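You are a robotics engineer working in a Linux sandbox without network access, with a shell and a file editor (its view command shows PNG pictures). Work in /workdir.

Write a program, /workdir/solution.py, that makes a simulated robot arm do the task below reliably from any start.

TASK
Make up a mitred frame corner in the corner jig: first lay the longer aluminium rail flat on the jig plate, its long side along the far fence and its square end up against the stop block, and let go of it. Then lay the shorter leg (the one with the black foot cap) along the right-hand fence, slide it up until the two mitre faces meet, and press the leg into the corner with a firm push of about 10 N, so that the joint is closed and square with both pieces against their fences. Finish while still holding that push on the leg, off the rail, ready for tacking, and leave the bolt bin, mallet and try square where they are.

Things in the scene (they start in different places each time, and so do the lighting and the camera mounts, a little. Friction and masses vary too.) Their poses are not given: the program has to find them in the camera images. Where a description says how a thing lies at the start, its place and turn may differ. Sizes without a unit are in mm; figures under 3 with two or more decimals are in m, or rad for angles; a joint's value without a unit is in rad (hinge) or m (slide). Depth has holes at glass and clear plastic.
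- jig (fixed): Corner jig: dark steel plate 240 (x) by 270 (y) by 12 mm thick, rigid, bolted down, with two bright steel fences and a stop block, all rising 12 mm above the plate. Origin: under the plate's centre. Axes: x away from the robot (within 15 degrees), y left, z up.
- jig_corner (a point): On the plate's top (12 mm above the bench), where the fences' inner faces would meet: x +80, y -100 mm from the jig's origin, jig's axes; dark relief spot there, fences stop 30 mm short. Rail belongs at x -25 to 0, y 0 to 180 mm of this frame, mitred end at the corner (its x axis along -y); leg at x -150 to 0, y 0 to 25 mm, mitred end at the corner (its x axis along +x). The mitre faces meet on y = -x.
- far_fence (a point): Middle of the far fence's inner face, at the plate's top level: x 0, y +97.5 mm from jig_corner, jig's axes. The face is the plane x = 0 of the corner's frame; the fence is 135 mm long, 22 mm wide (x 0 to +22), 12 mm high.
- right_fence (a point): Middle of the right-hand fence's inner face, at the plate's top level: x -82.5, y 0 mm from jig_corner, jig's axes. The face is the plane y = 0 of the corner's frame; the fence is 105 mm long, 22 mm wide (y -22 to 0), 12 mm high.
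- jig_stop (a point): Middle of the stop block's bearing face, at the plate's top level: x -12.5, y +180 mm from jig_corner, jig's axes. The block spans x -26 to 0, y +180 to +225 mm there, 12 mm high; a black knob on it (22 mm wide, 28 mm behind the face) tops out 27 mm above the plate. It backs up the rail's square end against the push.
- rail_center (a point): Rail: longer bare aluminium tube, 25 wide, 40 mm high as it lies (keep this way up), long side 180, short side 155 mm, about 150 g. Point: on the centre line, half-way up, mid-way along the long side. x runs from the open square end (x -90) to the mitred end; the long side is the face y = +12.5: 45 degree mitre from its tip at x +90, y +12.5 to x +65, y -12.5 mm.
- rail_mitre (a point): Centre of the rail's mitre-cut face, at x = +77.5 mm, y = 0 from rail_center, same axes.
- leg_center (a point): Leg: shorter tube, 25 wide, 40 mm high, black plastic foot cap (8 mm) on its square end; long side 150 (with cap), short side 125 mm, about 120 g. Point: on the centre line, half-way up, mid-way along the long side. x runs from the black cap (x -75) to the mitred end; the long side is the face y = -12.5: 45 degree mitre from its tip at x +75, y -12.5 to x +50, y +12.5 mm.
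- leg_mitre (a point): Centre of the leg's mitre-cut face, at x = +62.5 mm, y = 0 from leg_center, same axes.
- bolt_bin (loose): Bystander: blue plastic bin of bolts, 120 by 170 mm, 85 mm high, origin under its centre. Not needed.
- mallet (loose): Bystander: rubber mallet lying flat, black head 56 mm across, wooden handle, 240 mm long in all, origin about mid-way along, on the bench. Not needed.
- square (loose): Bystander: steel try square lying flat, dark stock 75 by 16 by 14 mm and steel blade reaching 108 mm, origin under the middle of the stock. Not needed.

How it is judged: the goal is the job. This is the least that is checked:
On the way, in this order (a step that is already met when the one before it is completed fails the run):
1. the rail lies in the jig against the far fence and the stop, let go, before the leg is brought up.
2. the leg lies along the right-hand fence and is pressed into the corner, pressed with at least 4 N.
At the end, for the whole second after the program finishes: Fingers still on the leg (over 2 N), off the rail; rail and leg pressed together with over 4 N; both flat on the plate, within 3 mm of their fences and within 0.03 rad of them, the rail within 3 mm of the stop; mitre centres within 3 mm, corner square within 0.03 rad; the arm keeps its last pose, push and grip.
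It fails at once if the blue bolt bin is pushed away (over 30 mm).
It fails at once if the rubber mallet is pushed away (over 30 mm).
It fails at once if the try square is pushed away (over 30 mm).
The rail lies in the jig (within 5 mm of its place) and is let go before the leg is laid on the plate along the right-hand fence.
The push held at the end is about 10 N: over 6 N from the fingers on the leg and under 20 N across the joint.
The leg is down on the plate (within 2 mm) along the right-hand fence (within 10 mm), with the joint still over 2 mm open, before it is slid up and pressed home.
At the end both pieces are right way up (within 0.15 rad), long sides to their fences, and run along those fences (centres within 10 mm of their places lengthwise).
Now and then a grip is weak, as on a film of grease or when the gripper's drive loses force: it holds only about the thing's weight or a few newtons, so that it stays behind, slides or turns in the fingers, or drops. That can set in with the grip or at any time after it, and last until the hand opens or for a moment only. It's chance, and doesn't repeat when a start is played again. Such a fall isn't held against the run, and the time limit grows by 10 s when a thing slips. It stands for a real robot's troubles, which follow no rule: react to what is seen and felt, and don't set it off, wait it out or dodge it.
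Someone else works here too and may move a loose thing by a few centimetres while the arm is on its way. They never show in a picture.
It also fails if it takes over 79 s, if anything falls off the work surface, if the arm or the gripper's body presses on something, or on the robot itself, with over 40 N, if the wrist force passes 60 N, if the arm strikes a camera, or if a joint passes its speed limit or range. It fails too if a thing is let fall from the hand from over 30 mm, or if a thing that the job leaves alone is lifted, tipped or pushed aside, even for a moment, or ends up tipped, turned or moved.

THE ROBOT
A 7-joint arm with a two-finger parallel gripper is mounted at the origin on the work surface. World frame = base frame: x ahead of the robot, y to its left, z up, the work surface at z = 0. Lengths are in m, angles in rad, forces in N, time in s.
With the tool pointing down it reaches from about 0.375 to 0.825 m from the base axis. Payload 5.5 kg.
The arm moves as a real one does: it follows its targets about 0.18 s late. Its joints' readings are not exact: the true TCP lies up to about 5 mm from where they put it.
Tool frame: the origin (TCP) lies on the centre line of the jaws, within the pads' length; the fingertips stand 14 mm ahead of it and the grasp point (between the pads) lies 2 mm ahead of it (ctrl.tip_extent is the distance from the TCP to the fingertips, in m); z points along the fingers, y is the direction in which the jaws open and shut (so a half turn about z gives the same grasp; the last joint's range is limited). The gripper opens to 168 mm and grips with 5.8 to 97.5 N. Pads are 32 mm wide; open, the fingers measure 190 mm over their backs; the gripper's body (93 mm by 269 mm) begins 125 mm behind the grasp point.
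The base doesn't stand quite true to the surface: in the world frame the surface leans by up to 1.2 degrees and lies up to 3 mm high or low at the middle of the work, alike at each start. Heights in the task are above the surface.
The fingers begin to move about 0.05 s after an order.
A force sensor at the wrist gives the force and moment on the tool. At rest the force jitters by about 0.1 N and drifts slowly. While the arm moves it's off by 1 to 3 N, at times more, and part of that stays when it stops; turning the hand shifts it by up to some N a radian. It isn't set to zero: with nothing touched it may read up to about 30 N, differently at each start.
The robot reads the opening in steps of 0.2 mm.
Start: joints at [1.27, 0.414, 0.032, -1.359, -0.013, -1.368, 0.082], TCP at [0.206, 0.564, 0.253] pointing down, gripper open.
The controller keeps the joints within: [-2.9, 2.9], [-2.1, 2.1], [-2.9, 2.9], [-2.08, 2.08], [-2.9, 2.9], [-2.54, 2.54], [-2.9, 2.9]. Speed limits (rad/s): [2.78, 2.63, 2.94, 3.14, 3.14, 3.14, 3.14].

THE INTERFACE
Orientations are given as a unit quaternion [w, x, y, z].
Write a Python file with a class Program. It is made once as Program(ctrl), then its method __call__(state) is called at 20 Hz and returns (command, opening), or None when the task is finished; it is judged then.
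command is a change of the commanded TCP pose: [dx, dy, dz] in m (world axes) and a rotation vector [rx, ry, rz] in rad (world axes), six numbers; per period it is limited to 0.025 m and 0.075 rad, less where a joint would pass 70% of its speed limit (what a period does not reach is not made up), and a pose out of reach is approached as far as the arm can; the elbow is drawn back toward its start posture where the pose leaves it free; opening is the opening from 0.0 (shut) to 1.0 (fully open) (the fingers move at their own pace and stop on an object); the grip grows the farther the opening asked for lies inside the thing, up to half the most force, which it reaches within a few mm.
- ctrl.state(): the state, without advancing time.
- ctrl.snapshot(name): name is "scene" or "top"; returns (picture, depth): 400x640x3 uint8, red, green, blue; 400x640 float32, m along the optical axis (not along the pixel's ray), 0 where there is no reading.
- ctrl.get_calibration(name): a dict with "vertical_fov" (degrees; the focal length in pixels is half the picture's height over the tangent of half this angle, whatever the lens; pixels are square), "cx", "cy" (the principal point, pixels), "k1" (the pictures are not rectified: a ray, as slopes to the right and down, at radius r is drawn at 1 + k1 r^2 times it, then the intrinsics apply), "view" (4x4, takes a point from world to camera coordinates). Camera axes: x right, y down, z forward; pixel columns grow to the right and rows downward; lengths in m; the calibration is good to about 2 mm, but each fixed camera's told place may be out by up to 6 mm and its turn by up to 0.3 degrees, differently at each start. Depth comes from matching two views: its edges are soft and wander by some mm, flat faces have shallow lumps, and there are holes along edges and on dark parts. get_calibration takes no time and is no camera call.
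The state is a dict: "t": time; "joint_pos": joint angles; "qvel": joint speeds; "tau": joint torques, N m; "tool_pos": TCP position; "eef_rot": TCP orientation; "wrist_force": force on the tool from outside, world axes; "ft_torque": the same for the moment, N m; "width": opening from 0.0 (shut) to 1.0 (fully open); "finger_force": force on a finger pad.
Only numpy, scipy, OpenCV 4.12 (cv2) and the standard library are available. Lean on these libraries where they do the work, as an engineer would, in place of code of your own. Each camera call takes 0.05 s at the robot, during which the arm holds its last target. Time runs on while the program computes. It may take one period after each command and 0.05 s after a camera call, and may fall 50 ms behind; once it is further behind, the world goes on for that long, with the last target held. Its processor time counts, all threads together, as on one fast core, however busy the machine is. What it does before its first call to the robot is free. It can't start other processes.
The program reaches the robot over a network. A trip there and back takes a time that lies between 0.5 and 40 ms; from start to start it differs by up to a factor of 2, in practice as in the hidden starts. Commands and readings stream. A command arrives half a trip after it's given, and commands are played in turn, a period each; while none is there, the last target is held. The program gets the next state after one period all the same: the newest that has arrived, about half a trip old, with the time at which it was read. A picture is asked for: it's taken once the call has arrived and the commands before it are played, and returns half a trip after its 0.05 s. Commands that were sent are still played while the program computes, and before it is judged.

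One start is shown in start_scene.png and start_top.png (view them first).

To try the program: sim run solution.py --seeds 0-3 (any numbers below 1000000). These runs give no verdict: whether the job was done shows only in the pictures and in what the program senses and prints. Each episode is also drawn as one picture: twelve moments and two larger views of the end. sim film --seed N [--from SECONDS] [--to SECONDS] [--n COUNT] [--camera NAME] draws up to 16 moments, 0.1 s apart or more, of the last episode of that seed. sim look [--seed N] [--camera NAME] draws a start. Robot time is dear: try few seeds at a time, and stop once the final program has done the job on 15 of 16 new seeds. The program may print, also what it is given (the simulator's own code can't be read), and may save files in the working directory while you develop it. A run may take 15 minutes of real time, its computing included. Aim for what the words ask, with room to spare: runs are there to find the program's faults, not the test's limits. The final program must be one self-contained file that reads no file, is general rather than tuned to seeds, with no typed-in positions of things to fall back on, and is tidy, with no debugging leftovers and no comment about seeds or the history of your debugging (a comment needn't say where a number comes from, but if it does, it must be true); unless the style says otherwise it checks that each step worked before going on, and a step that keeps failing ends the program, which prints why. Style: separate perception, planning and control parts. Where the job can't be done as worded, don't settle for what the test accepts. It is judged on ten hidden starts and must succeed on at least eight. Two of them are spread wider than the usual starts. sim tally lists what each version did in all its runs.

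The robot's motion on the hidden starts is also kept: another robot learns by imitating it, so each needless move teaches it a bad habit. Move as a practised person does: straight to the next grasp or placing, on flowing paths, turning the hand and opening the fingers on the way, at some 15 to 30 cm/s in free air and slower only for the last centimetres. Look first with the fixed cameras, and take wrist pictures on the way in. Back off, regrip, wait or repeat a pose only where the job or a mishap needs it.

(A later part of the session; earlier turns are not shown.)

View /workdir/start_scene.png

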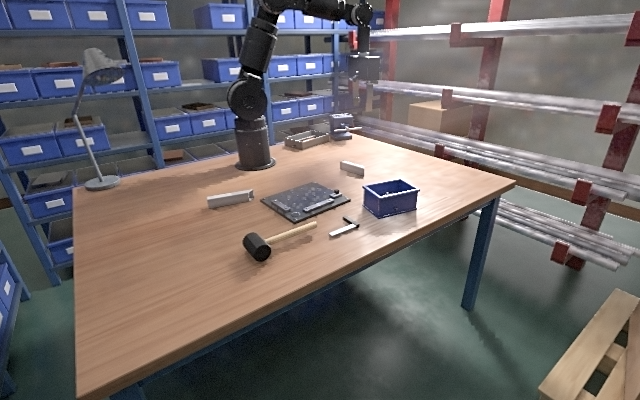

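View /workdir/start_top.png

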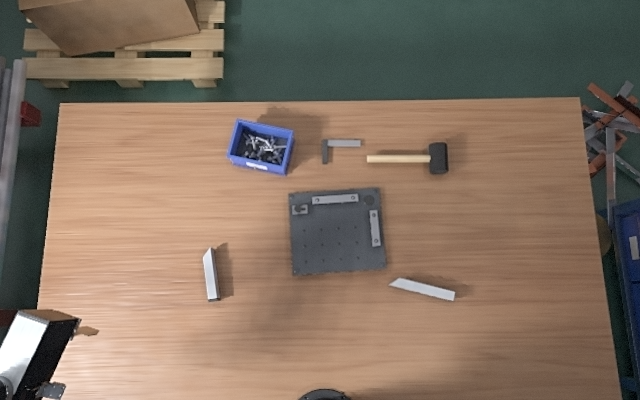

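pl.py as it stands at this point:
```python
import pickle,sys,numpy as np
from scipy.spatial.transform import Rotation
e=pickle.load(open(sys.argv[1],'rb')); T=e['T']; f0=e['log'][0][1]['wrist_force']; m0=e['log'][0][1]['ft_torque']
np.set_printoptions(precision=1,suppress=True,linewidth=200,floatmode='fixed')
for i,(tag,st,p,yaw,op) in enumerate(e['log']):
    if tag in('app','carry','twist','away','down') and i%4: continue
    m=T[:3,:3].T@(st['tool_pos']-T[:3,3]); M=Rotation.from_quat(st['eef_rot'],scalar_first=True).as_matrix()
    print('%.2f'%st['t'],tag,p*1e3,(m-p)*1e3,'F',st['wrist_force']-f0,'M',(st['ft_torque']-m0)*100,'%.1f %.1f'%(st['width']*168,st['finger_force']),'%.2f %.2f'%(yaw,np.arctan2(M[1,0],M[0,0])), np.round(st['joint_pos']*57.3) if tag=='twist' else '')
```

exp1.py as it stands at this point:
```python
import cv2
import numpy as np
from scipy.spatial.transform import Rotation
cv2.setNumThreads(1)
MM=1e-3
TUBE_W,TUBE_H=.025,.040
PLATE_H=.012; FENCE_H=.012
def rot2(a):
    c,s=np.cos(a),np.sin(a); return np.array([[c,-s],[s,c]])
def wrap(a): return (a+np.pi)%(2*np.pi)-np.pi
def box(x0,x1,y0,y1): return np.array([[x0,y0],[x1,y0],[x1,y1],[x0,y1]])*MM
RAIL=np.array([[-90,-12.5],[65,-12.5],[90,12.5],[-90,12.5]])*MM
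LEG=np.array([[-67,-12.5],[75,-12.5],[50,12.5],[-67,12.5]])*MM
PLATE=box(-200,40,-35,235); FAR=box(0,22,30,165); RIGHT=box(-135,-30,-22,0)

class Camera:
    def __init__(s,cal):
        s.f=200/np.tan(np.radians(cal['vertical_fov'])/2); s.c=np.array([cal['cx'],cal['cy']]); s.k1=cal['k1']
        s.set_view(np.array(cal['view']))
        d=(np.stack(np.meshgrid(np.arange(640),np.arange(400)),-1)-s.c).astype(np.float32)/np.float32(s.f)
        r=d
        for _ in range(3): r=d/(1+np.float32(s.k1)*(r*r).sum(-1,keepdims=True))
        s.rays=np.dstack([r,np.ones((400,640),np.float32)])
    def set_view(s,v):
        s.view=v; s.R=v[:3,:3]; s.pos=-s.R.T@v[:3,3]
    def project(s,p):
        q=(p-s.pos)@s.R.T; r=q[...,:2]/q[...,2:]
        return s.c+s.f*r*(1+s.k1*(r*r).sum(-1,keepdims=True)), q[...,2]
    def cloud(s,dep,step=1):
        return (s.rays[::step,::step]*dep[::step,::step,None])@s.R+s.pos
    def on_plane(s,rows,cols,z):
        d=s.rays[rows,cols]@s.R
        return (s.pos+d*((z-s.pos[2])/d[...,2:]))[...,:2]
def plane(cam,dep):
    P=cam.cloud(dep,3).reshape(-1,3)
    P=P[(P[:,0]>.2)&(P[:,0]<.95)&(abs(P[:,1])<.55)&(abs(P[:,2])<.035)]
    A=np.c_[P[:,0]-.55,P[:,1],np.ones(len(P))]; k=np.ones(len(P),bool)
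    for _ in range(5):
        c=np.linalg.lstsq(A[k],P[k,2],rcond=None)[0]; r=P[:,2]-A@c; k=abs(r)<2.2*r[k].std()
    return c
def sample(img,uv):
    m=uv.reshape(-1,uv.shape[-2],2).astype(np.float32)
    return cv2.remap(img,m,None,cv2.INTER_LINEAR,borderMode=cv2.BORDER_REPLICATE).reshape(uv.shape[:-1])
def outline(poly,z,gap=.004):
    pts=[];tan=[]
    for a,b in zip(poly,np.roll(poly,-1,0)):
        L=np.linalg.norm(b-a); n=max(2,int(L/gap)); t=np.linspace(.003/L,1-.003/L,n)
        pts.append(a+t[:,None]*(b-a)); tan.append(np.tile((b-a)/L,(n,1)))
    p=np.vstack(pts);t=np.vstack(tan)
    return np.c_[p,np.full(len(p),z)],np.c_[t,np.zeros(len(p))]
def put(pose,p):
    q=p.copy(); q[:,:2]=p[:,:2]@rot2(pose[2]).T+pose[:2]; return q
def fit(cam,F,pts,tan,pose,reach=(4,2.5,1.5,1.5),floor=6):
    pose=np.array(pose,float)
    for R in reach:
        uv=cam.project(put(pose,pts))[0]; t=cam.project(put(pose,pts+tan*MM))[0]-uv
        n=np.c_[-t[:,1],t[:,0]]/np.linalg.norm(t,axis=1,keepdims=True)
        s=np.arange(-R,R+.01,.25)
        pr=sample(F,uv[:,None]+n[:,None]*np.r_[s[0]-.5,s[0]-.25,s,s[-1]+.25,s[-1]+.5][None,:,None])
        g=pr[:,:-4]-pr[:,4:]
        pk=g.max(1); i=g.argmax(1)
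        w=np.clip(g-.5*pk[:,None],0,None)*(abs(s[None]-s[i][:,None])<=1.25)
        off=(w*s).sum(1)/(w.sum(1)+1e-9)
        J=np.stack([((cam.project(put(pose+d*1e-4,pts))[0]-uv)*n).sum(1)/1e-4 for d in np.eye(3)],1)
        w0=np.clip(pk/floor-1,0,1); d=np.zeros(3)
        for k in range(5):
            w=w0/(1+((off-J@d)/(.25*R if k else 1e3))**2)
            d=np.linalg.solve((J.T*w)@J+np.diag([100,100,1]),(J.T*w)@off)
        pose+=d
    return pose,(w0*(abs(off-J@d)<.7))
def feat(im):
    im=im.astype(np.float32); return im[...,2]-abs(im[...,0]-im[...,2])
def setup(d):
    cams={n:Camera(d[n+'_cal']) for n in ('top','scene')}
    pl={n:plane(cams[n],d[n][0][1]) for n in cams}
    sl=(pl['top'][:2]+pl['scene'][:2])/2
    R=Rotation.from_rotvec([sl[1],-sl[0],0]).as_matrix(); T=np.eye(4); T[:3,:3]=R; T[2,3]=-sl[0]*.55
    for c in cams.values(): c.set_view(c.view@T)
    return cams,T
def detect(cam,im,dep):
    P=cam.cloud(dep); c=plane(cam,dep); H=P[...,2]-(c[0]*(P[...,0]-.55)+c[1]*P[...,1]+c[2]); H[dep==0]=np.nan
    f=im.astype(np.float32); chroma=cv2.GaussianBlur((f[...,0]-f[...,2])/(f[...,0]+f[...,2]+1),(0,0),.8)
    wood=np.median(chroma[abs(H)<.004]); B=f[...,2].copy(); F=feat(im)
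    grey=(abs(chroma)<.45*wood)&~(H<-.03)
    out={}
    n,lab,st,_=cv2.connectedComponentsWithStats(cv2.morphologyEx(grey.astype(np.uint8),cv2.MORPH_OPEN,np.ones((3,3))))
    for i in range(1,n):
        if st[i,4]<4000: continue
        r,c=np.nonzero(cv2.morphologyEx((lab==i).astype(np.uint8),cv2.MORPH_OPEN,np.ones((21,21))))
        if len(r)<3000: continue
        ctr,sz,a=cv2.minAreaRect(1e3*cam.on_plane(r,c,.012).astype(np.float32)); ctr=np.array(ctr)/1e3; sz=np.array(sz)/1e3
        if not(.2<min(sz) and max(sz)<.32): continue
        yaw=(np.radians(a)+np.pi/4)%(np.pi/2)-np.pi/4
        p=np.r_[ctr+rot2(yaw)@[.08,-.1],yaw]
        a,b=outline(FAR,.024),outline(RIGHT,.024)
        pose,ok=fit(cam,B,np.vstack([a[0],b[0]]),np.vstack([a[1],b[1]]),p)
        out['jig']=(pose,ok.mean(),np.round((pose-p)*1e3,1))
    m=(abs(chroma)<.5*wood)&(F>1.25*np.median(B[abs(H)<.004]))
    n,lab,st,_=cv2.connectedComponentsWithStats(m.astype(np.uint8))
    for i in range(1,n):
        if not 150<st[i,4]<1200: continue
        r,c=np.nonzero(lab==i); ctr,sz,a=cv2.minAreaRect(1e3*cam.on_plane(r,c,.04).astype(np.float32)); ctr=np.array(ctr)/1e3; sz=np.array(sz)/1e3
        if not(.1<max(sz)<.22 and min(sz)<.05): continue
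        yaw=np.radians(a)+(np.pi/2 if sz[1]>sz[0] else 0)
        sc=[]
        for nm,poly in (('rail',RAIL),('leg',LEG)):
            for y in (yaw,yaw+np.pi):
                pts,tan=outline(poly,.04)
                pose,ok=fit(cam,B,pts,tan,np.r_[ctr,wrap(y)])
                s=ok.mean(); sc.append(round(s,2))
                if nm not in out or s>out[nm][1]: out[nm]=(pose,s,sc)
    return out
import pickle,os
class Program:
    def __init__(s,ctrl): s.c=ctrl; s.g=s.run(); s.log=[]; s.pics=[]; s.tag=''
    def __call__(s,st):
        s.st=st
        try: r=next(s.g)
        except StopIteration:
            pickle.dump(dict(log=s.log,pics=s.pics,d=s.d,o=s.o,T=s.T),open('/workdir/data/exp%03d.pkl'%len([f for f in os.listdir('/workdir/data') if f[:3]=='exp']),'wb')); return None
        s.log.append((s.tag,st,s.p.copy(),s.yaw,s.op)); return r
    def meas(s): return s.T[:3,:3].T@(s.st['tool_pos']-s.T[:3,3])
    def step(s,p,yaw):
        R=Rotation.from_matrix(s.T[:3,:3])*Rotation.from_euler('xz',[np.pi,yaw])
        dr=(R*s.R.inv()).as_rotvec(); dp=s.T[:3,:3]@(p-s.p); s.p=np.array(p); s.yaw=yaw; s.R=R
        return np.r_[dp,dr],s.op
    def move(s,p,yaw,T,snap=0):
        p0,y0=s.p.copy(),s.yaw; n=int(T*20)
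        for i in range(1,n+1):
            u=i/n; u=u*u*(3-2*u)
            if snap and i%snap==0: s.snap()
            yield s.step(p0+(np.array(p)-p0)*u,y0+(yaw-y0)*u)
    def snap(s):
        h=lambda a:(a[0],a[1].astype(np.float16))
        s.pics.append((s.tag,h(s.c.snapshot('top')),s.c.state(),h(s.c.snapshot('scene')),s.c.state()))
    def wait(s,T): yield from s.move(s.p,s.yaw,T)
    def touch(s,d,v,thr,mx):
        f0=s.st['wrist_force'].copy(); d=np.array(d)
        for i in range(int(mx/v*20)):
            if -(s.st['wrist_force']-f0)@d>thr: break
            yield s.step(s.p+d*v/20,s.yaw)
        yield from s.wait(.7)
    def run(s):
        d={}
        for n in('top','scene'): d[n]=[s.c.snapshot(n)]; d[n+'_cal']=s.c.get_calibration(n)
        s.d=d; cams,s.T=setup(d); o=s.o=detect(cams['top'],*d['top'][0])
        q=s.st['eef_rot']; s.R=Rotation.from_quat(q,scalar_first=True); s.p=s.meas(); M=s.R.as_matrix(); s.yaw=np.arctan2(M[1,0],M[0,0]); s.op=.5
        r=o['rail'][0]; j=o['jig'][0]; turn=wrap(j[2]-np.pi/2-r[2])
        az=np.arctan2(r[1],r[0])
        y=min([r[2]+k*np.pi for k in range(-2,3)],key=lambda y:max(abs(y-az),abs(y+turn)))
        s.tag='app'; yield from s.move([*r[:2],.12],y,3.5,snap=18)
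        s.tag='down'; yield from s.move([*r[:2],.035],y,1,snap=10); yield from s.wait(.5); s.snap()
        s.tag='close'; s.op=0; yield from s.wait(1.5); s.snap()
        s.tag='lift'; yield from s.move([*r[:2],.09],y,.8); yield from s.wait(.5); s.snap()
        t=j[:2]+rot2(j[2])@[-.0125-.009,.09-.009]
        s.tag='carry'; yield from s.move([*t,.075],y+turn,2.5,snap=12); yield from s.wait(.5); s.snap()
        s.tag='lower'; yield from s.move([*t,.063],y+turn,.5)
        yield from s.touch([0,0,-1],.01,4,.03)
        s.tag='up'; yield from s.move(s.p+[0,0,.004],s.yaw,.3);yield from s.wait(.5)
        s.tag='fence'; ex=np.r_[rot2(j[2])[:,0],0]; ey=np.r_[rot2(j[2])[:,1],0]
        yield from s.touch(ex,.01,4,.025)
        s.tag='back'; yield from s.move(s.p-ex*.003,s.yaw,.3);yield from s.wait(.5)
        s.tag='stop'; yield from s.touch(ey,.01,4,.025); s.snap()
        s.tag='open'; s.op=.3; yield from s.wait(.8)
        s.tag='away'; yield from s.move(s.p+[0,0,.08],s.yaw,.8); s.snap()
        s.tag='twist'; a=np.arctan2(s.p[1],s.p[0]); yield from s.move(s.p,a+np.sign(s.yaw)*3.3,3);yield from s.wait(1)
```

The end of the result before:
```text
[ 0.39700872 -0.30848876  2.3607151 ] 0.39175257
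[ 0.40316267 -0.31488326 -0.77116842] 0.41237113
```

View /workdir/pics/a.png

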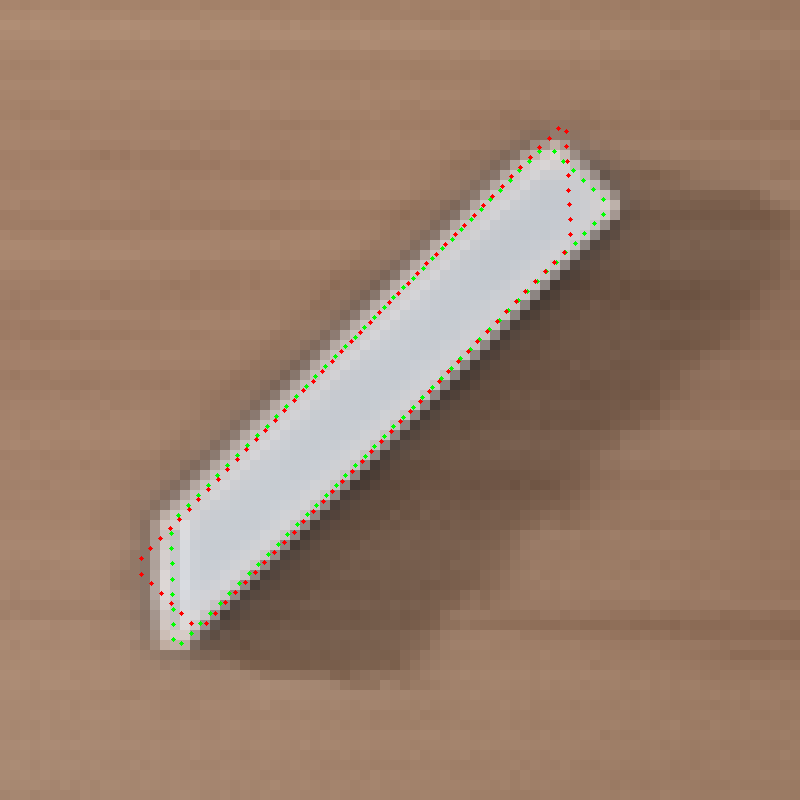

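```bash
cd /workdir; python3 - <<'E'
s=open('exp1.py').read()
i=s.index("        s.tag='app'")
s=s[:i]+'''        s.tag='app'; yield from s.move([*r[:2],.12],y,3.6)
        s.tag='down'; yield from s.move([*r[:2],.035],y,1); yield from s.wait(.4)
        for w in (26,24.8,24.4,24,23.5,23,22):
            s.tag='close%.1f'%w; s.op=w/168; yield from s.wait(.6 if w==26 else .3)
        s.tag='lift'; yield from s.move([*r[:2],.09],y,.8)
        t=j[:2]+rot2(j[2])@[-.0125-.009,.09-.009]
        s.tag='carry'; yield from s.move([*t,.075],y+turn,3.4)
        s.tag='lower'; yield from s.move([*t,.052],y+turn,1.5);yield from s.wait(.3)
        s.tag='fence'; ex=np.r_[rot2(j[2])[:,0],0]; ey=np.r_[rot2(j[2])[:,1],0]
        yield from s.touch(ex,.012,2,.025)
        s.tag='back'; yield from s.move(s.p-ex*.004,s.yaw,.1);yield from s.wait(.6)
        s.tag='stop'; yield from s.touch(ey,.012,2,.025)
        s.tag='back'; yield from s.move(s.p-ey*.004,s.yaw,.1);yield from s.wait(.6)
        s.tag='plate'; yield from s.touch([0,0,-1],.005,2,.025)
        s.tag='back'; yield from s.move(s.p+[0,0,.002],s.yaw,.1);yield from s.wait(.6)
        s.op=24.6/168; yield from s.wait(.3)
        s.tag='slip'; yield from s.touch(ey,.008,25,.012)
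        s.tag='open'; s.op=.3; yield from s.wait(.5)
        s.tag='away'; yield from s.move(s.p+[0,0,.08],s.yaw,.8)
        s.tag='twist'; a=np.arctan2(s.p[1],s.p[0]); yield from s.move(s.p,a+np.sign(s.yaw)*3.5,2.4);yield from s.wait(1)
'''
open('exp2.py','w').write(s)
E
sim run exp2.py --seeds 0; python3 pl.py data/exp001.pkl | grep -v -E ' (app|down|lift|carry|away|open|lower) ' | awk '{ if ($2 ~ /close/) {n++; if (n%6) next}; print }' | sed 's/  */ /g' > /tmp/o.txt; python3 - <<'E'
import re
L=open('/tmp/o.txt').read().split('\n')[:-1]
F=[list(map(float,re.search(r'F \[(.*?)\]',l).group(1).split())) for l in L]
for i,l in enumerate(L):
    t=l.split()[1]
    if t in('fence','stop','plate') and max(abs(f[0])+abs(f[1])+abs(f[2]+1.5) for f in F[i:i+4])<1.8: continue
    print(l)
E
```

```text
seed 0: ran (27.07 s, 0.1 s of it while the program computed)
  peaks (forces smoothed over 0.04 s; joint_speed as a share of its limit): {'wrist_N': 25.7, 'joint_speed': 0.67}
seed 0 drawn, picture: /workdir/pics/film_15_0.png
1 run
5.50 close26.0 [ 452.6 -386.0 35.0] [0.2 0.2 0.6] F [-0.4 -2.2 -0.2] M [11.4 30.2 22.3] 54.8 0.0 -1.70 -1.70 
5.80 close26.0 [ 452.6 -386.0 35.0] [0.0 0.3 0.5] F [-0.8 -1.9 0.5] M [14.0 44.4 21.4] 26.1 0.3 -1.70 -1.70 
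6.10 close24.8 [ 452.6 -386.0 35.0] [0.2 0.2 0.5] F [-0.5 -1.9 0.8] M [13.6 36.6 20.4] 25.1 11.2 -1.70 -1.70 
6.40 close24.4 [ 452.6 -386.0 35.0] [0.2 0.2 0.6] F [-0.4 -2.1 1.0] M [12.6 31.8 20.2] 24.9 24.8 -1.70 -1.70 
6.70 close24.0 [ 452.6 -386.0 35.0] [0.2 0.2 0.6] F [-0.2 -1.9 2.0] M [13.4 26.9 19.7] 24.9 39.1 -1.70 -1.70 
7.00 close23.5 [ 452.6 -386.0 35.0] [0.2 0.2 0.6] F [-0.0 -1.5 3.1] M [15.6 21.6 19.6] 24.9 48.7 -1.70 -1.70 
7.30 close23.0 [ 452.6 -386.0 35.0] [0.2 0.2 0.6] F [ 0.2 -1.6 4.3] M [17.3 14.7 20.8] 24.9 48.7 -1.70 -1.70 
7.60 close22.0 [ 452.6 -386.0 35.0] [0.3 0.2 0.6] F [ 0.3 -1.6 5.2] M [19.5 9.4 21.5] 24.9 48.7 -1.70 -1.70 
13.65 fence [ 605.1 -104.4 52.0] [ 0.2 -0.5 1.4] F [-1.8 -2.6 11.2] M [25.3 7.7 5.9] 24.9 48.8 1.33 1.33 
13.70 fence [ 605.7 -104.5 52.0] [-0.4 -0.3 1.4] F [-1.7 -2.8 11.1] M [23.8 7.9 4.8] 24.9 48.7 1.33 1.33 
13.75 fence [ 606.3 -104.6 52.0] [-1.0 -0.2 1.4] F [-2.2 -2.7 11.0] M [25.7 14.1 6.6] 24.9 48.8 1.33 1.33 
13.80 fence [ 606.9 -104.8 52.0] [-1.5 -0.0 1.4] F [-3.5 -2.5 11.1] M [35.5 52.4 17.3] 24.9 48.8 1.33 1.33 
13.85 fence [ 607.4 -104.9 52.0] [-1.7 0.1 1.4] F [-2.8 -1.9 10.4] M [42.1 42.1 17.4] 24.9 48.8 1.33 1.33 
13.90 fence [ 608.0 -105.1 52.0] [-1.6 0.2 1.4] F [-3.6 -1.6 10.7] M [54.6 54.8 20.1] 24.9 48.8 1.33 1.33 
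13.95 fence [ 608.0 -105.1 52.0] [-0.8 0.2 1.3] F [-3.8 -1.4 10.8] M [60.9 55.1 22.2] 24.9 48.8 1.33 1.33 
14.00 fence [ 608.0 -105.1 52.0] [0.1 0.1 1.3] F [-3.3 -1.1 11.3] M [67.7 58.2 23.6] 24.9 48.8 1.33 1.33 
14.05 fence [ 608.0 -105.1 52.0] [1.0 0.1 1.3] F [-3.3 -0.9 10.6] M [68.1 57.0 22.7] 24.9 48.8 1.33 1.33 
14.10 fence [ 608.0 -105.1 52.0] [ 1.7 -0.0 1.2] F [-2.9 -1.1 10.9] M [67.5 52.2 22.9] 24.9 48.8 1.33 1.33 
14.15 fence [ 608.0 -105.1 52.0] [ 2.2 -0.1 1.1] F [-3.6 -0.9 11.5] M [59.9 64.1 21.5] 24.9 48.7 1.33 1.33 
14.20 fence [ 608.0 -105.1 52.0] [ 2.5 -0.1 1.1] F [-3.3 -0.8 12.6] M [73.0 69.1 21.7] 24.9 48.7 1.33 1.33 
14.25 fence [ 608.0 -105.1 52.0] [ 2.6 -0.2 1.1] F [-3.8 -0.8 11.9] M [72.5 75.0 24.6] 24.9 48.7 1.33 1.33 
14.30 fence [ 608.0 -105.1 52.0] [ 2.7 -0.2 1.1] F [-3.3 -0.8 10.9] M [70.1 66.1 23.0] 24.9 48.7 1.33 1.33 
14.35 fence [ 608.0 -105.1 52.0] [ 2.7 -0.2 1.1] F [-3.6 -1.0 10.8] M [67.6 71.6 23.8] 24.9 48.8 1.33 1.33 
14.40 fence [ 608.0 -105.1 52.0] [ 2.7 -0.2 1.1] F [-3.6 -1.0 10.7] M [66.5 73.6 26.7] 24.9 48.8 1.33 1.33 
14.45 fence [ 608.0 -105.1 52.0] [ 2.8 -0.2 1.2] F [-3.5 -1.1 10.4] M [65.0 64.0 23.3] 24.9 48.7 1.33 1.33 
14.50 fence [ 608.0 -105.1 52.0] [ 2.8 -0.2 1.1] F [-3.6 -0.8 10.4] M [66.7 69.8 25.2] 24.9 48.8 1.33 1.33 
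14.55 fence [ 608.0 -105.1 52.0] [ 2.8 -0.2 1.1] F [-3.2 -0.9 10.4] M [67.6 56.0 21.5] 24.9 48.7 1.33 1.33 
14.60 fence [ 608.0 -105.1 52.0] [ 2.8 -0.2 1.1] F [-3.4 -0.8 10.3] M [65.7 67.8 23.6] 24.9 48.8 1.33 1.33 
14.65 back [ 606.1 -104.6 52.0] [ 4.8 -0.7 1.1] F [-3.7 -1.0 10.4] M [68.9 69.7 24.8] 24.9 48.8 1.33 1.33 
14.70 back [ 604.1 -104.1 52.0] [ 6.7 -1.1 1.1] F [-3.0 -1.1 10.6] M [67.7 57.8 22.2] 24.9 48.7 1.33 1.33 
14.75 back [ 604.1 -104.1 52.0] [ 6.7 -1.1 1.1] F [-2.8 -1.3 10.2] M [62.1 45.0 20.2] 24.9 48.7 1.33 1.33 
14.80 back [ 604.1 -104.1 52.0] [ 6.5 -1.1 1.2] F [ 0.9 -1.9 9.2] M [ 41.3 -61.3 -12.1] 24.9 48.7 1.33 1.33 
14.85 back [ 604.1 -104.1 52.0] [ 6.1 -0.9 1.2] F [ 1.7 -1.8 8.5] M [ 39.9 -81.3 -20.3] 24.9 48.7 1.33 1.33 
14.90 back [ 604.1 -104.1 52.0] [ 5.7 -0.8 1.2] F [ 1.9 -1.5 8.1] M [ 44.4 -85.6 -20.3] 24.9 48.7 1.33 1.33 
14.95 back [ 604.1 -104.1 52.0] [ 5.1 -0.6 1.2] F [ 1.9 -1.3 8.9] M [ 55.0 -93.0 -22.7] 24.9 48.8 1.33 1.33 
15.00 back [ 604.1 -104.1 52.0] [ 4.6 -0.5 1.1] F [ 0.8 -1.0 10.4] M [ 59.6 -74.0 -15.0] 24.9 48.8 1.33 1.33 
15.05 back [ 604.1 -104.1 52.0] [ 4.4 -0.5 1.1] F [ 2.1 -1.6 9.1] M [ 44.6 -93.7 -22.6] 24.9 48.8 1.33 1.33 
15.10 back [ 604.1 -104.1 52.0] [ 4.2 -0.4 1.2] F [ 2.0 -0.9 8.4] M [ 48.8 -86.6 -21.0] 24.9 48.8 1.33 1.33 
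15.15 back [ 604.1 -104.1 52.0] [ 3.9 -0.3 1.2] F [ 1.4 -0.9 7.5] M [ 49.9 -82.7 -19.5] 24.9 48.8 1.33 1.33 
15.20 back [ 604.1 -104.1 52.0] [ 3.6 -0.2 1.2] F [ 1.5 -0.9 7.1] M [ 52.0 -78.7 -20.5] 24.9 48.8 1.33 1.33 
15.25 back [ 604.1 -104.1 52.0] [ 3.4 -0.2 1.3] F [ 1.6 -0.5 6.7] M [ 51.3 -74.1 -17.5] 24.9 48.8 1.33 1.33 
15.30 back [ 604.1 -104.1 52.0] [ 3.1 -0.1 1.3] F [ 1.6 -0.5 5.9] M [ 50.3 -71.8 -15.5] 24.9 48.8 1.33 1.33 
15.35 stop [ 604.3 -103.5 52.0] [ 2.7 -0.6 1.3] F [ 1.4 -0.6 5.5] M [ 49.7 -66.5 -14.6] 24.9 48.8 1.33 1.33 
15.40 stop [ 604.4 -103.0 52.0] [ 2.3 -1.2 1.4] F [ 1.2 -0.3 4.8] M [ 47.7 -60.5 -14.1] 24.9 48.8 1.33 1.33 
15.45 stop [ 604.6 -102.4 52.0] [ 1.9 -1.7 1.4] F [ 1.3 -0.1 4.4] M [ 43.9 -56.9 -13.4] 24.9 48.8 1.33 1.33 
15.50 stop [ 604.7 -101.8 52.0] [ 1.5 -2.2 1.4] F [ 1.2 -1.2 4.9] M [ 29.4 -56.8 -14.7] 24.9 48.8 1.33 1.33 
15.55 stop [ 604.7 -101.8 52.0] [ 1.2 -2.1 1.3] F [ 0.9 -2.5 6.9] M [ 13.7 -57.5 -13.8] 24.9 48.8 1.33 1.33 
15.60 stop [ 604.7 -101.8 52.0] [ 0.9 -1.9 1.1] F [ 0.1 -3.7 9.8] M [ 4.7 -41.2 -10.6] 24.9 48.8 1.33 1.33 
15.65 stop [ 604.7 -101.8 52.0] [ 0.9 -1.7 1.1] F [-0.7 -3.9 11.0] M [ 3.3 -8.7 -1.9] 24.9 48.8 1.33 1.33 
15.70 stop [ 604.7 -101.8 52.0] [ 1.0 -1.4 1.1] F [-1.1 -3.4 11.2] M [ 6.4 -3.9 0.3] 24.9 48.8 1.33 1.33 
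15.75 stop [ 604.7 -101.8 52.0] [ 1.1 -1.0 1.2] F [-0.8 -3.5 10.9] M [ 8.3 -2.3 0.6] 24.9 48.8 1.33 1.33 
15.80 stop [ 604.7 -101.8 52.0] [ 1.2 -0.8 1.2] F [-1.1 -3.2 10.9] M [ 7.5 -2.7 1.6] 24.9 48.8 1.33 1.33 
15.85 stop [ 604.7 -101.8 52.0] [ 1.3 -0.7 1.2] F [-1.3 -3.3 11.2] M [3.0 0.1 2.4] 24.9 48.8 1.33 1.33 
15.90 stop [ 604.7 -101.8 52.0] [ 1.3 -0.7 1.2] F [-1.4 -3.4 11.1] M [6.0 5.8 3.4] 24.9 48.8 1.33 1.33 
15.95 stop [ 604.7 -101.8 52.0] [ 1.3 -0.7 1.2] F [-1.5 -3.2 11.3] M [9.7 8.9 4.2] 24.9 48.8 1.33 1.33 
16.00 stop [ 604.7 -101.8 52.0] [ 1.3 -0.7 1.2] F [-1.6 -3.3 11.3] M [13.2 13.3 5.6] 24.9 48.8 1.33 1.33 
16.05 stop [ 604.7 -101.8 52.0] [ 1.3 -0.7 1.1] F [-2.0 -3.3 10.9] M [ 9.8 15.1 4.8] 24.9 48.7 1.33 1.33 
16.10 stop [ 604.7 -101.8 52.0] [ 1.3 -0.7 1.1] F [-1.3 -3.1 11.1] M [ 7.9 11.0 5.2] 24.9 48.7 1.33 1.33 
16.15 stop [ 604.7 -101.8 52.0] [ 1.3 -0.7 1.1] F [-1.7 -3.2 11.1] M [10.0 14.7 5.6] 24.9 48.7 1.33 1.33 
16.20 stop [ 604.7 -101.8 52.0] [ 1.3 -0.7 1.1] F [-1.9 -3.2 11.0] M [12.4 18.3 6.7] 24.9 48.7 1.33 1.33 
16.25 back [ 604.2 -103.7 52.0] [1.8 1.2 1.1] F [-2.0 -3.1 11.2] M [13.4 21.8 8.1] 24.9 48.7 1.33 1.33 
16.30 back [ 603.8 -105.7 52.0] [2.3 3.2 1.1] F [-2.0 -3.2 11.3] M [14.6 26.6 8.9] 24.9 48.7 1.33 1.33 
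16.35 back [ 603.8 -105.7 52.0] [2.3 3.2 1.1] F [-2.1 -2.6 11.5] M [23.7 24.3 8.3] 24.9 48.8 1.33 1.33 
16.40 back [ 603.8 -105.7 52.0] [2.3 3.1 1.1] F [-1.0 -0.1 10.9] M [ 93.0 -11.1 3.4] 24.9 48.7 1.33 1.33 
16.45 back [ 603.8 -105.7 52.0] [2.3 3.1 1.1] F [ 0.8 2.5 10.1] M [150.3 -54.1 -3.3] 24.9 48.8 1.33 1.33 
16.50 back [ 603.8 -105.7 52.0] [2.2 2.8 1.1] F [0.7 2.3 8.9] M [135.6 -44.7 -2.1] 24.9 48.7 1.33 1.33 
16.55 back [ 603.8 -105.7 52.0] [2.0 2.3 1.1] F [0.4 2.3 9.2] M [132.0 -43.6 -1.3] 24.9 48.7 1.33 1.33 
16.60 back [ 603.8 -105.7 52.0] [1.9 1.7 1.0] F [0.3 2.0 9.3] M [133.2 -38.6 -0.3] 24.9 48.8 1.33 1.33 
16.65 back [ 603.8 -105.7 52.0] [1.7 1.2 1.0] F [0.2 2.0 9.1] M [128.5 -37.1 -0.2] 24.9 48.7 1.33 1.33 
16.70 back [ 603.8 -105.7 52.0] [1.6 0.8 1.0] F [0.1 2.0 9.1] M [126.7 -35.4 -0.1] 24.9 48.7 1.33 1.33 
16.75 back [ 603.8 -105.7 52.0] [1.6 0.6 1.0] F [-0.1 2.3 9.3] M [130.3 -32.8 1.3] 24.9 48.7 1.33 1.33 
16.80 back [ 603.8 -105.7 52.0] [1.6 0.6 1.0] F [-0.1 2.2 9.7] M [130.1 -24.9 0.9] 24.9 48.7 1.33 1.33 
16.85 back [ 603.8 -105.7 52.0] [1.6 0.6 1.0] F [-0.5 2.2 9.7] M [126.5 -18.3 1.7] 24.9 48.7 1.33 1.33 
16.90 back [ 603.8 -105.7 52.0] [1.6 0.6 1.0] F [-0.4 2.1 9.8] M [124.9 -15.5 0.7] 24.9 48.7 1.33 1.33 
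16.95 plate [ 603.8 -105.7 51.8] [1.6 0.6 1.2] F [-0.5 1.9 9.8] M [126.4 -13.0 0.4] 24.9 48.7 1.33 1.33 
17.00 plate [ 603.8 -105.7 51.5] [1.6 0.6 1.5] F [-0.7 1.9 10.0] M [126.6 -9.5 1.4] 24.9 48.7 1.33 1.33 
17.05 plate [ 603.8 -105.7 51.2] [1.6 0.6 1.7] F [-0.8 1.9 10.2] M [126.8 -5.3 1.8] 24.9 48.7 1.33 1.33 
17.10 plate [ 603.8 -105.7 51.0] [1.6 0.6 2.0] F [-0.8 2.3 11.6] M [133.3 -3.8 1.6] 24.9 48.7 1.33 1.33 
17.15 plate [ 603.8 -105.7 51.0] [1.6 0.6 1.9] F [-1.6 2.3 14.2] M [144.6 8.9 2.3] 24.9 48.7 1.33 1.33 
17.20 plate [ 603.8 -105.7 51.0] [1.6 0.6 1.9] F [-2.0 2.7 17.8] M [155.8 27.3 1.5] 24.9 48.7 1.33 1.33 
17.25 plate [ 603.8 -105.7 51.0] [1.6 0.6 1.9] F [-3.2 3.5 21.2] M [170.5 50.3 3.2] 24.9 48.7 1.33 1.33 
17.30 plate [ 603.8 -105.7 51.0] [1.6 0.6 1.8] F [-3.7 3.5 23.1] M [178.6 69.9 1.0] 24.9 48.7 1.33 1.33 
17.35 plate [ 603.8 -105.7 51.0] [1.6 0.6 1.8] F [-3.7 3.7 23.8] M [182.8 76.9 0.9] 24.9 48.7 1.33 1.33 
17.40 plate [ 603.8 -105.7 51.0] [1.7 0.6 1.8] F [-3.4 3.5 23.3] M [178.5 59.4 7.8] 24.9 48.8 1.33 1.33 
17.45 plate [ 603.8 -105.7 51.0] [1.7 0.5 1.8] F [-3.6 3.6 23.8] M [180.0 71.4 7.7] 24.9 48.8 1.33 1.33 
17.50 plate [ 603.8 -105.7 51.0] [1.7 0.5 1.8] F [-3.9 3.5 24.1] M [180.5 76.0 6.6] 24.9 48.7 1.33 1.33 
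17.55 plate [ 603.8 -105.7 51.0] [1.7 0.5 1.8] F [-3.8 3.7 24.2] M [182.3 82.2 7.7] 24.9 48.7 1.33 1.33 
17.60 plate [ 603.8 -105.7 51.0] [1.7 0.6 1.8] F [-4.1 3.5 24.3] M [182.6 84.8 7.5] 24.9 48.7 1.33 1.33 
17.65 plate [ 603.8 -105.7 51.0] [1.7 0.6 1.8] F [-4.3 3.6 24.4] M [184.7 90.4 7.4] 24.9 48.7 1.33 1.33 
17.70 plate [ 603.8 -105.7 51.0] [1.7 0.5 1.8] F [-4.4 3.8 24.7] M [185.4 96.4 7.5] 24.9 48.7 1.33 1.33 
17.75 plate [ 603.8 -105.7 51.0] [1.7 0.6 1.8] F [-4.6 3.8 24.9] M [187.6 100.5 7.7] 24.9 48.8 1.33 1.33 
17.80 plate [ 603.8 -105.7 51.0] [1.7 0.5 1.8] F [-3.7 3.8 24.0] M [181.0 74.6 11.4] 24.9 48.8 1.33 1.33 
17.85 back [ 603.8 -105.7 52.0] [1.7 0.5 0.8] F [-4.4 3.7 23.9] M [181.2 90.2 10.7] 24.9 48.7 1.33 1.33 
17.90 back [ 603.8 -105.7 53.0] [ 1.7 0.5 -0.2] F [-4.6 3.8 25.0] M [184.1 98.0 10.6] 24.9 48.8 1.33 1.33 
17.95 back [ 603.8 -105.7 53.0] [ 1.7 0.5 -0.2] F [-4.8 3.7 24.1] M [184.2 105.1 10.5] 24.9 48.8 1.33 1.33 
18.00 back [ 603.8 -105.7 53.0] [ 1.8 0.5 -0.1] F [-3.3 2.8 16.8] M [155.9 68.3 15.8] 24.9 48.7 1.33 1.33 
18.05 back [ 603.8 -105.7 53.0] [ 1.8 0.5 -0.1] F [-2.1 1.6 10.2] M [123.1 35.6 17.7] 24.9 48.7 1.33 1.33 
18.10 back [ 603.8 -105.7 53.0] [1.9 0.5 0.0] F [-1.5 1.0 6.6] M [101.9 19.3 13.8] 24.9 48.8 1.33 1.33 
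18.15 back [ 603.8 -105.7 53.0] [2.0 0.5 0.1] F [-1.2 1.1 5.2] M [88.6 13.7 12.7] 24.9 48.8 1.33 1.33 
18.20 back [ 603.8 -105.7 53.0] [2.1 0.4 0.2] F [-1.0 1.0 3.6] M [73.5 8.6 8.9] 24.9 48.7 1.33 1.33 
18.25 back [ 603.8 -105.7 53.0] [2.1 0.4 0.3] F [-0.8 0.7 2.6] M [57.3 -1.6 4.7] 24.9 48.7 1.33 1.33 
18.30 back [ 603.8 -105.7 53.0] [2.2 0.3 0.5] F [0.8 0.4 1.3] M [ 39.0 -22.3 -1.8] 24.9 48.7 1.33 1.33 
18.35 back [ 603.8 -105.7 53.0] [1.9 0.2 0.5] F [0.4 0.1 1.1] M [ 27.3 -25.3 -4.7] 24.9 48.7 1.33 1.33 
18.40 back [ 603.8 -105.7 53.0] [1.5 0.2 0.5] F [0.5 0.1 1.3] M [ 27.3 -26.3 -5.4] 24.9 48.8 1.33 1.33 
18.45 back [ 603.8 -105.7 53.0] [1.2 0.2 0.4] F [ 0.3 -0.0 1.8] M [ 31.1 -30.8 -4.7] 24.9 48.7 1.33 1.33 
18.50 back [ 603.8 -105.7 53.0] [1.0 0.1 0.5] F [ 0.5 -0.2 2.0] M [ 31.4 -33.2 -5.5] 24.9 48.8 1.33 1.33 
18.55 back [ 603.8 -105.7 53.0] [0.9 0.1 0.5] F [0.6 0.1 1.9] M [ 28.5 -33.3 -7.3] 24.9 48.7 1.33 1.33 
18.60 back [ 603.8 -105.7 53.0] [0.7 0.2 0.5] F [0.3 0.0 2.0] M [ 27.2 -32.4 -6.7] 24.9 48.7 1.33 1.33 
18.65 back [ 603.8 -105.7 53.0] [0.6 0.2 0.5] F [0.6 0.1 1.3] M [ 25.7 -32.2 -7.3] 24.9 24.6 1.33 1.33 
18.70 back [ 603.8 -105.7 53.0] [0.5 0.2 0.5] F [ 0.7 -0.1 1.5] M [ 24.0 -31.3 -6.6] 24.9 16.7 1.33 1.33 
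18.75 back [ 603.8 -105.7 53.0] [0.4 0.2 0.5] F [ 0.5 -0.0 1.4] M [ 24.4 -32.1 -8.7] 24.9 16.7 1.33 1.33 
18.80 back [ 603.8 -105.7 53.0] [0.3 0.2 0.5] F [ 0.4 -0.0 1.1] M [ 23.0 -31.7 -6.8] 24.9 16.7 1.33 1.33 
18.85 slip [ 603.9 -105.3 53.0] [ 0.2 -0.2 0.5] F [ 0.5 -0.1 1.5] M [ 22.3 -32.8 -8.2] 24.9 16.7 1.33 1.33 
18.90 slip [ 604.0 -104.9 53.0] [ 0.1 -0.6 0.5] F [ 0.4 -0.1 1.3] M [ 21.6 -31.0 -5.6] 24.9 16.7 1.33 1.33 
18.95 slip [ 604.0 -104.5 53.0] [-0.1 -1.0 0.5] F [ 0.6 -0.2 1.3] M [ 18.1 -32.2 -7.7] 24.9 16.7 1.33 1.33 
19.00 slip [ 604.1 -104.1 53.0] [-0.2 -1.3 0.5] F [ 0.3 -0.9 1.5] M [ 8.5 -27.8 -5.5] 24.9 16.7 1.33 1.33 
19.05 slip [ 604.2 -103.7 53.0] [-0.3 -1.6 0.5] F [ 0.2 -1.1 1.7] M [ 1.6 -15.9 -2.6] 24.9 16.6 1.33 1.33 
19.10 slip [ 604.3 -103.3 53.0] [-0.5 -1.8 0.5] F [-0.1 -1.0 2.0] M [ 2.7 -8.8 -0.9] 24.9 16.6 1.33 1.33 
19.15 slip [ 604.4 -103.0 53.0] [-0.5 -1.8 0.5] F [-0.2 -1.1 2.3] M [ 3.3 -5.9 -0.2] 24.9 16.6 1.33 1.33 
19.20 slip [ 604.5 -102.6 53.0] [-0.5 -1.8 0.5] F [-0.5 -1.0 2.6] M [ 5.0 -4.6 -0.9] 24.9 16.7 1.33 1.33 
19.25 slip [ 604.6 -102.2 53.0] [-0.4 -1.8 0.5] F [-0.5 -0.8 2.6] M [ 3.4 -6.0 -1.0] 24.9 16.7 1.33 1.33 
19.30 slip [ 604.7 -101.8 53.0] [-0.4 -1.7 0.5] F [-0.7 -1.0 2.6] M [ 4.3 -6.9 -0.7] 24.9 16.7 1.33 1.33 
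19.35 slip [ 604.8 -101.4 53.0] [-0.4 -1.7 0.6] F [-0.6 -1.1 2.6] M [ 4.7 -3.8 0.8] 24.9 16.6 1.33 1.33 
19.40 slip [ 604.9 -101.0 53.0] [-0.3 -1.7 0.6] F [-0.8 -1.4 2.6] M [ 5.6 -6.1 -1.2] 24.9 16.7 1.33 1.33 
19.45 slip [ 605.0 -100.6 53.0] [-0.3 -1.7 0.6] F [-0.7 -1.0 2.8] M [ 4.8 -5.0 -0.5] 24.9 16.7 1.33 1.33 
19.50 slip [ 605.1 -100.2 53.0] [-0.3 -1.6 0.6] F [-0.6 -1.1 3.1] M [ 4.5 -5.3 -1.1] 24.9 16.7 1.33 1.33 
19.55 slip [605.2 -99.8 53.0] [-0.3 -1.6 0.6] F [-0.5 -1.1 2.9] M [ 4.3 -5.4 -0.3] 24.9 16.7 1.33 1.33 
19.60 slip [605.3 -99.5 53.0] [-0.3 -1.6 0.6] F [-0.2 -0.9 3.0] M [ 3.6 -6.0 -0.7] 24.9 16.7 1.33 1.33 
19.65 slip [605.4 -99.1 53.0] [-0.3 -1.7 0.5] F [-0.4 -0.9 3.2] M [ 4.5 -5.6 0.3] 24.9 16.6 1.33 1.33 
19.70 slip [605.5 -98.7 53.0] [-0.3 -1.7 0.6] F [-0.4 -1.1 2.8] M [ 3.2 -5.1 -0.8] 24.9 16.7 1.33 1.33 
19.75 slip [605.6 -98.3 53.0] [-0.3 -1.7 0.5] F [-0.5 -1.1 2.9] M [ 2.7 -5.9 1.0] 24.9 16.7 1.33 1.33 
19.80 slip [605.7 -97.9 53.0] [-0.3 -1.7 0.5] F [-0.5 -0.9 3.4] M [ 1.7 -6.2 0.3] 24.9 16.6 1.33 1.33 
19.85 slip [605.8 -97.5 53.0] [-0.3 -1.6 0.5] F [-0.6 -1.3 3.2] M [ 1.3 -4.0 0.2] 24.9 16.7 1.33 1.33 
19.90 slip [605.9 -97.1 53.0] [-0.3 -1.7 0.5] F [-0.8 -1.1 3.0] M [ 1.8 -4.5 -0.9] 24.9 16.6 1.33 1.33 
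19.95 slip [606.0 -96.7 53.0] [-0.3 -1.7 0.5] F [-0.7 -1.3 3.4] M [ 1.9 -4.8 0.2] 24.9 16.6 1.33 1.33 
20.00 slip [606.1 -96.4 53.0] [-0.3 -1.7 0.5] F [-0.4 -1.1 3.5] M [ 1.7 -4.9 0.1] 24.9 16.7 1.33 1.33 
20.05 slip [606.2 -96.0 53.0] [-0.3 -1.6 0.5] F [-0.7 -1.2 3.1] M [ 1.0 -5.6 -1.3] 24.9 16.7 1.33 1.33 
20.10 slip [606.3 -95.6 53.0] [-0.3 -1.6 0.5] F [-0.5 -1.2 3.2] M [ 2.6 -4.6 -0.8] 24.9 16.7 1.33 1.33 
20.15 slip [606.4 -95.2 53.0] [-0.3 -1.6 0.5] F [-0.3 -1.3 3.5] M [ 2.1 -6.0 -1.6] 24.9 16.7 1.33 1.33 
20.20 slip [606.5 -94.8 53.0] [-0.3 -1.7 0.5] F [-0.4 -1.3 3.6] M [ 1.6 -5.1 -0.4] 24.9 16.7 1.33 1.33 
20.25 slip [606.6 -94.4 53.0] [-0.3 -1.7 0.5] F [-0.6 -1.2 3.3] M [ 1.3 -4.8 -0.0] 24.9 16.7 1.33 1.33 
20.30 slip [606.7 -94.0 53.0] [-0.3 -1.6 0.5] F [-0.5 -1.2 3.4] M [ 1.6 -5.0 -1.4] 24.9 16.7 1.33 1.33 
20.35 slip [606.7 -94.0 53.0] [-0.2 -1.3 0.5] F [-0.5 -1.3 3.4] M [-0.9 -4.6 1.4] 24.9 16.7 1.33 1.33 
20.40 slip [606.7 -94.0 53.0] [-0.1 -0.9 0.5] F [-0.6 -1.4 3.4] M [-0.4 -5.8 0.2] 24.9 16.7 1.33 1.33 
20.45 slip [606.7 -94.0 53.0] [-0.0 -0.5 0.5] F [-0.4 -1.3 3.6] M [ 0.2 -6.3 -1.0] 24.9 16.7 1.33 1.33 
20.50 slip [606.7 -94.0 53.0] [ 0.1 -0.1 0.5] F [-0.2 -1.3 3.3] M [-0.3 -6.9 -0.4] 24.9 16.7 1.33 1.33 
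20.55 slip [606.7 -94.0 53.0] [0.1 0.1 0.5] F [-0.4 -1.3 3.4] M [ 0.4 -6.7 -1.1] 24.9 16.7 1.33 1.33 
20.60 slip [606.7 -94.0 53.0] [0.1 0.2 0.5] F [-0.2 -1.4 3.4] M [-4.4 -5.4 -0.5] 24.9 16.7 1.33 1.33 
20.65 slip [606.7 -94.0 53.0] [0.1 0.2 0.5] F [-0.3 -1.2 3.4] M [-0.7 -5.5 -1.0] 24.9 16.7 1.33 1.33 
20.70 slip [606.7 -94.0 53.0] [0.1 0.2 0.5] F [-0.3 -1.1 3.4] M [ 5.3 -6.0 0.2] 24.9 16.6 1.33 1.33 
20.75 slip [606.7 -94.0 53.0] [0.1 0.2 0.5] F [-0.3 -1.1 3.4] M [ 7.2 -4.3 0.9] 24.9 16.6 1.33 1.33 
20.80 slip [606.7 -94.0 53.0] [0.1 0.2 0.5] F [-0.3 -1.0 3.4] M [ 8.9 -3.5 1.9] 24.9 16.6 1.33 1.33 
20.85 slip [606.7 -94.0 53.0] [0.1 0.2 0.5] F [-0.5 -1.0 3.5] M [10.1 -0.2 1.9] 24.9 16.6 1.33 1.33 
20.90 slip [606.7 -94.0 53.0] [0.1 0.2 0.5] F [-0.4 -1.0 3.3] M [ 8.8 -1.2 1.0] 24.9 16.6 1.33 1.33 
20.95 slip [606.7 -94.0 53.0] [0.1 0.2 0.5] F [-0.5 -0.8 3.5] M [10.1 0.5 2.6] 24.9 16.6 1.33 1.33 
21.00 slip [606.7 -94.0 53.0] [0.1 0.2 0.5] F [-0.8 -1.0 3.5] M [10.5 3.0 2.6] 24.9 16.6 1.33 1.33 
22.45 twist [606.7 -94.0 133.0] [ 0.9 0.1 -3.0] F [-0.1 0.4 1.1] M [ 3.0 -4.9 -0.3] 50.5 0.0 1.35 1.33 [ -5.0 31.0 1.0 -85.0 -1.0 -65.0 -79.0]
22.65 twist [606.7 -94.0 133.0] [ 0.3 2.7 -0.2] F [-0.6 0.2 -0.1] M [ 4.4 -1.5 0.1] 50.5 0.0 1.44 1.35 [ -5.0 31.0 1.0 -85.0 -1.0 -65.0 -80.0]
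22.85 twist [606.7 -94.0 133.0] [2.3 1.9 1.1] F [ 0.2 0.3 -0.0] M [ 3.7 -4.9 -2.5] 50.5 0.0 1.60 1.43 [ -5.0 31.0 2.0 -85.0 -2.0 -65.0 -85.0]
23.05 twist [606.7 -94.0 133.0] [2.4 1.7 1.4] F [-1.1 -0.1 0.5] M [ 5.4 -3.6 0.4] 50.5 0.0 1.80 1.57 [ -6.0 30.0 4.0 -85.0 -3.0 -65.0 -92.0]
23.25 twist [606.7 -94.0 133.0] [2.1 1.7 1.4] F [-0.7 -0.0 0.1] M [ 8.0 -4.4 0.9] 50.5 0.0 2.03 1.75 [ -8.0 30.0 5.0 -86.0 -4.0 -65.0 -102.0]
23.45 twist [606.7 -94.0 133.0] [1.9 1.7 1.4] F [-1.2 0.0 0.2] M [13.2 -2.3 0.9] 50.5 0.0 2.27 1.98 [ -9.0 29.0 8.0 -86.0 -5.0 -65.0 -114.0]
23.65 twist [606.7 -94.0 133.0] [1.8 1.7 1.4] F [-1.5 -0.5 -0.2] M [16.7 -1.3 4.5] 50.5 0.0 2.52 2.22 [ -11.0 29.0 10.0 -87.0 -6.0 -65.0 -127.0]
23.85 twist [606.7 -94.0 133.0] [1.8 1.7 1.4] F [-0.9 -0.1 0.2] M [19.8 0.3 6.9] 50.5 0.0 2.77 2.47 [ -12.0 28.0 12.0 -88.0 -7.0 -65.0 -140.0]
24.05 twist [606.7 -94.0 133.0] [1.8 1.6 1.4] F [-1.6 -0.2 -0.4] M [23.0 4.1 9.4] 50.5 0.0 2.98 2.71 [ -14.0 28.0 14.0 -88.0 -8.0 -65.0 -153.0]
24.25 twist [606.7 -94.0 133.0] [1.4 0.0 0.3] F [-0.8 -1.5 0.3] M [14.1 6.1 11.2] 50.5 0.0 3.16 2.93 [ -18.0 27.0 20.0 -90.0 -11.0 -65.0 -163.0]
24.45 twist [606.7 -94.0 133.0] [ 1.3 5.1 -0.0] F [-1.7 -0.8 -0.1] M [30.8 9.8 13.4] 50.5 0.0 3.29 3.11 [ -33.0 26.0 41.0 -95.0 -19.0 -66.0 -165.0]
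24.65 twist [606.7 -94.0 133.0] [2.2 0.8 3.6] F [-1.8 -1.4 0.5] M [21.7 14.1 15.5] 50.5 0.0 3.34 -3.04 [ -46.0 27.0 59.0 -100.0 -25.0 -68.0 -166.0]
24.85 twist [606.7 -94.0 133.0] [2.3 0.3 3.1] F [-1.3 -1.4 -0.3] M [22.4 14.5 16.0] 50.5 0.0 3.35 -2.97 [ -52.0 29.0 68.0 -102.0 -29.0 -70.0 -166.0]
25.05 twist [606.7 -94.0 133.0] [ 1.3 -0.4 2.1] F [-1.1 -1.5 -0.2] M [23.0 14.3 15.1] 50.5 0.0 3.35 -2.95 [ -53.0 29.0 70.0 -102.0 -30.0 -71.0 -166.0]
25.25 twist [606.7 -94.0 133.0] [0.5 0.3 1.2] F [-1.1 -1.7 -0.1] M [23.3 14.7 16.1] 50.5 0.0 3.35 -2.95 [ -53.0 29.0 70.0 -102.0 -30.0 -71.0 -166.0]
25.45 twist [606.7 -94.0 133.0] [0.3 1.2 0.6] F [-1.2 -1.3 0.1] M [22.5 12.7 15.5] 50.5 0.0 3.35 -2.94 [ -53.0 29.0 70.0 -102.0 -30.0 -71.0 -166.0]
25.65 twist [606.7 -94.0 133.0] [0.2 0.9 0.4] F [-1.2 -1.4 0.2] M [24.0 13.2 15.2] 50.5 0.0 3.35 -2.95 [ -53.0 29.0 70.0 -102.0 -30.0 -71.0 -166.0]
```

View /workdir/pics/film_15_0.png

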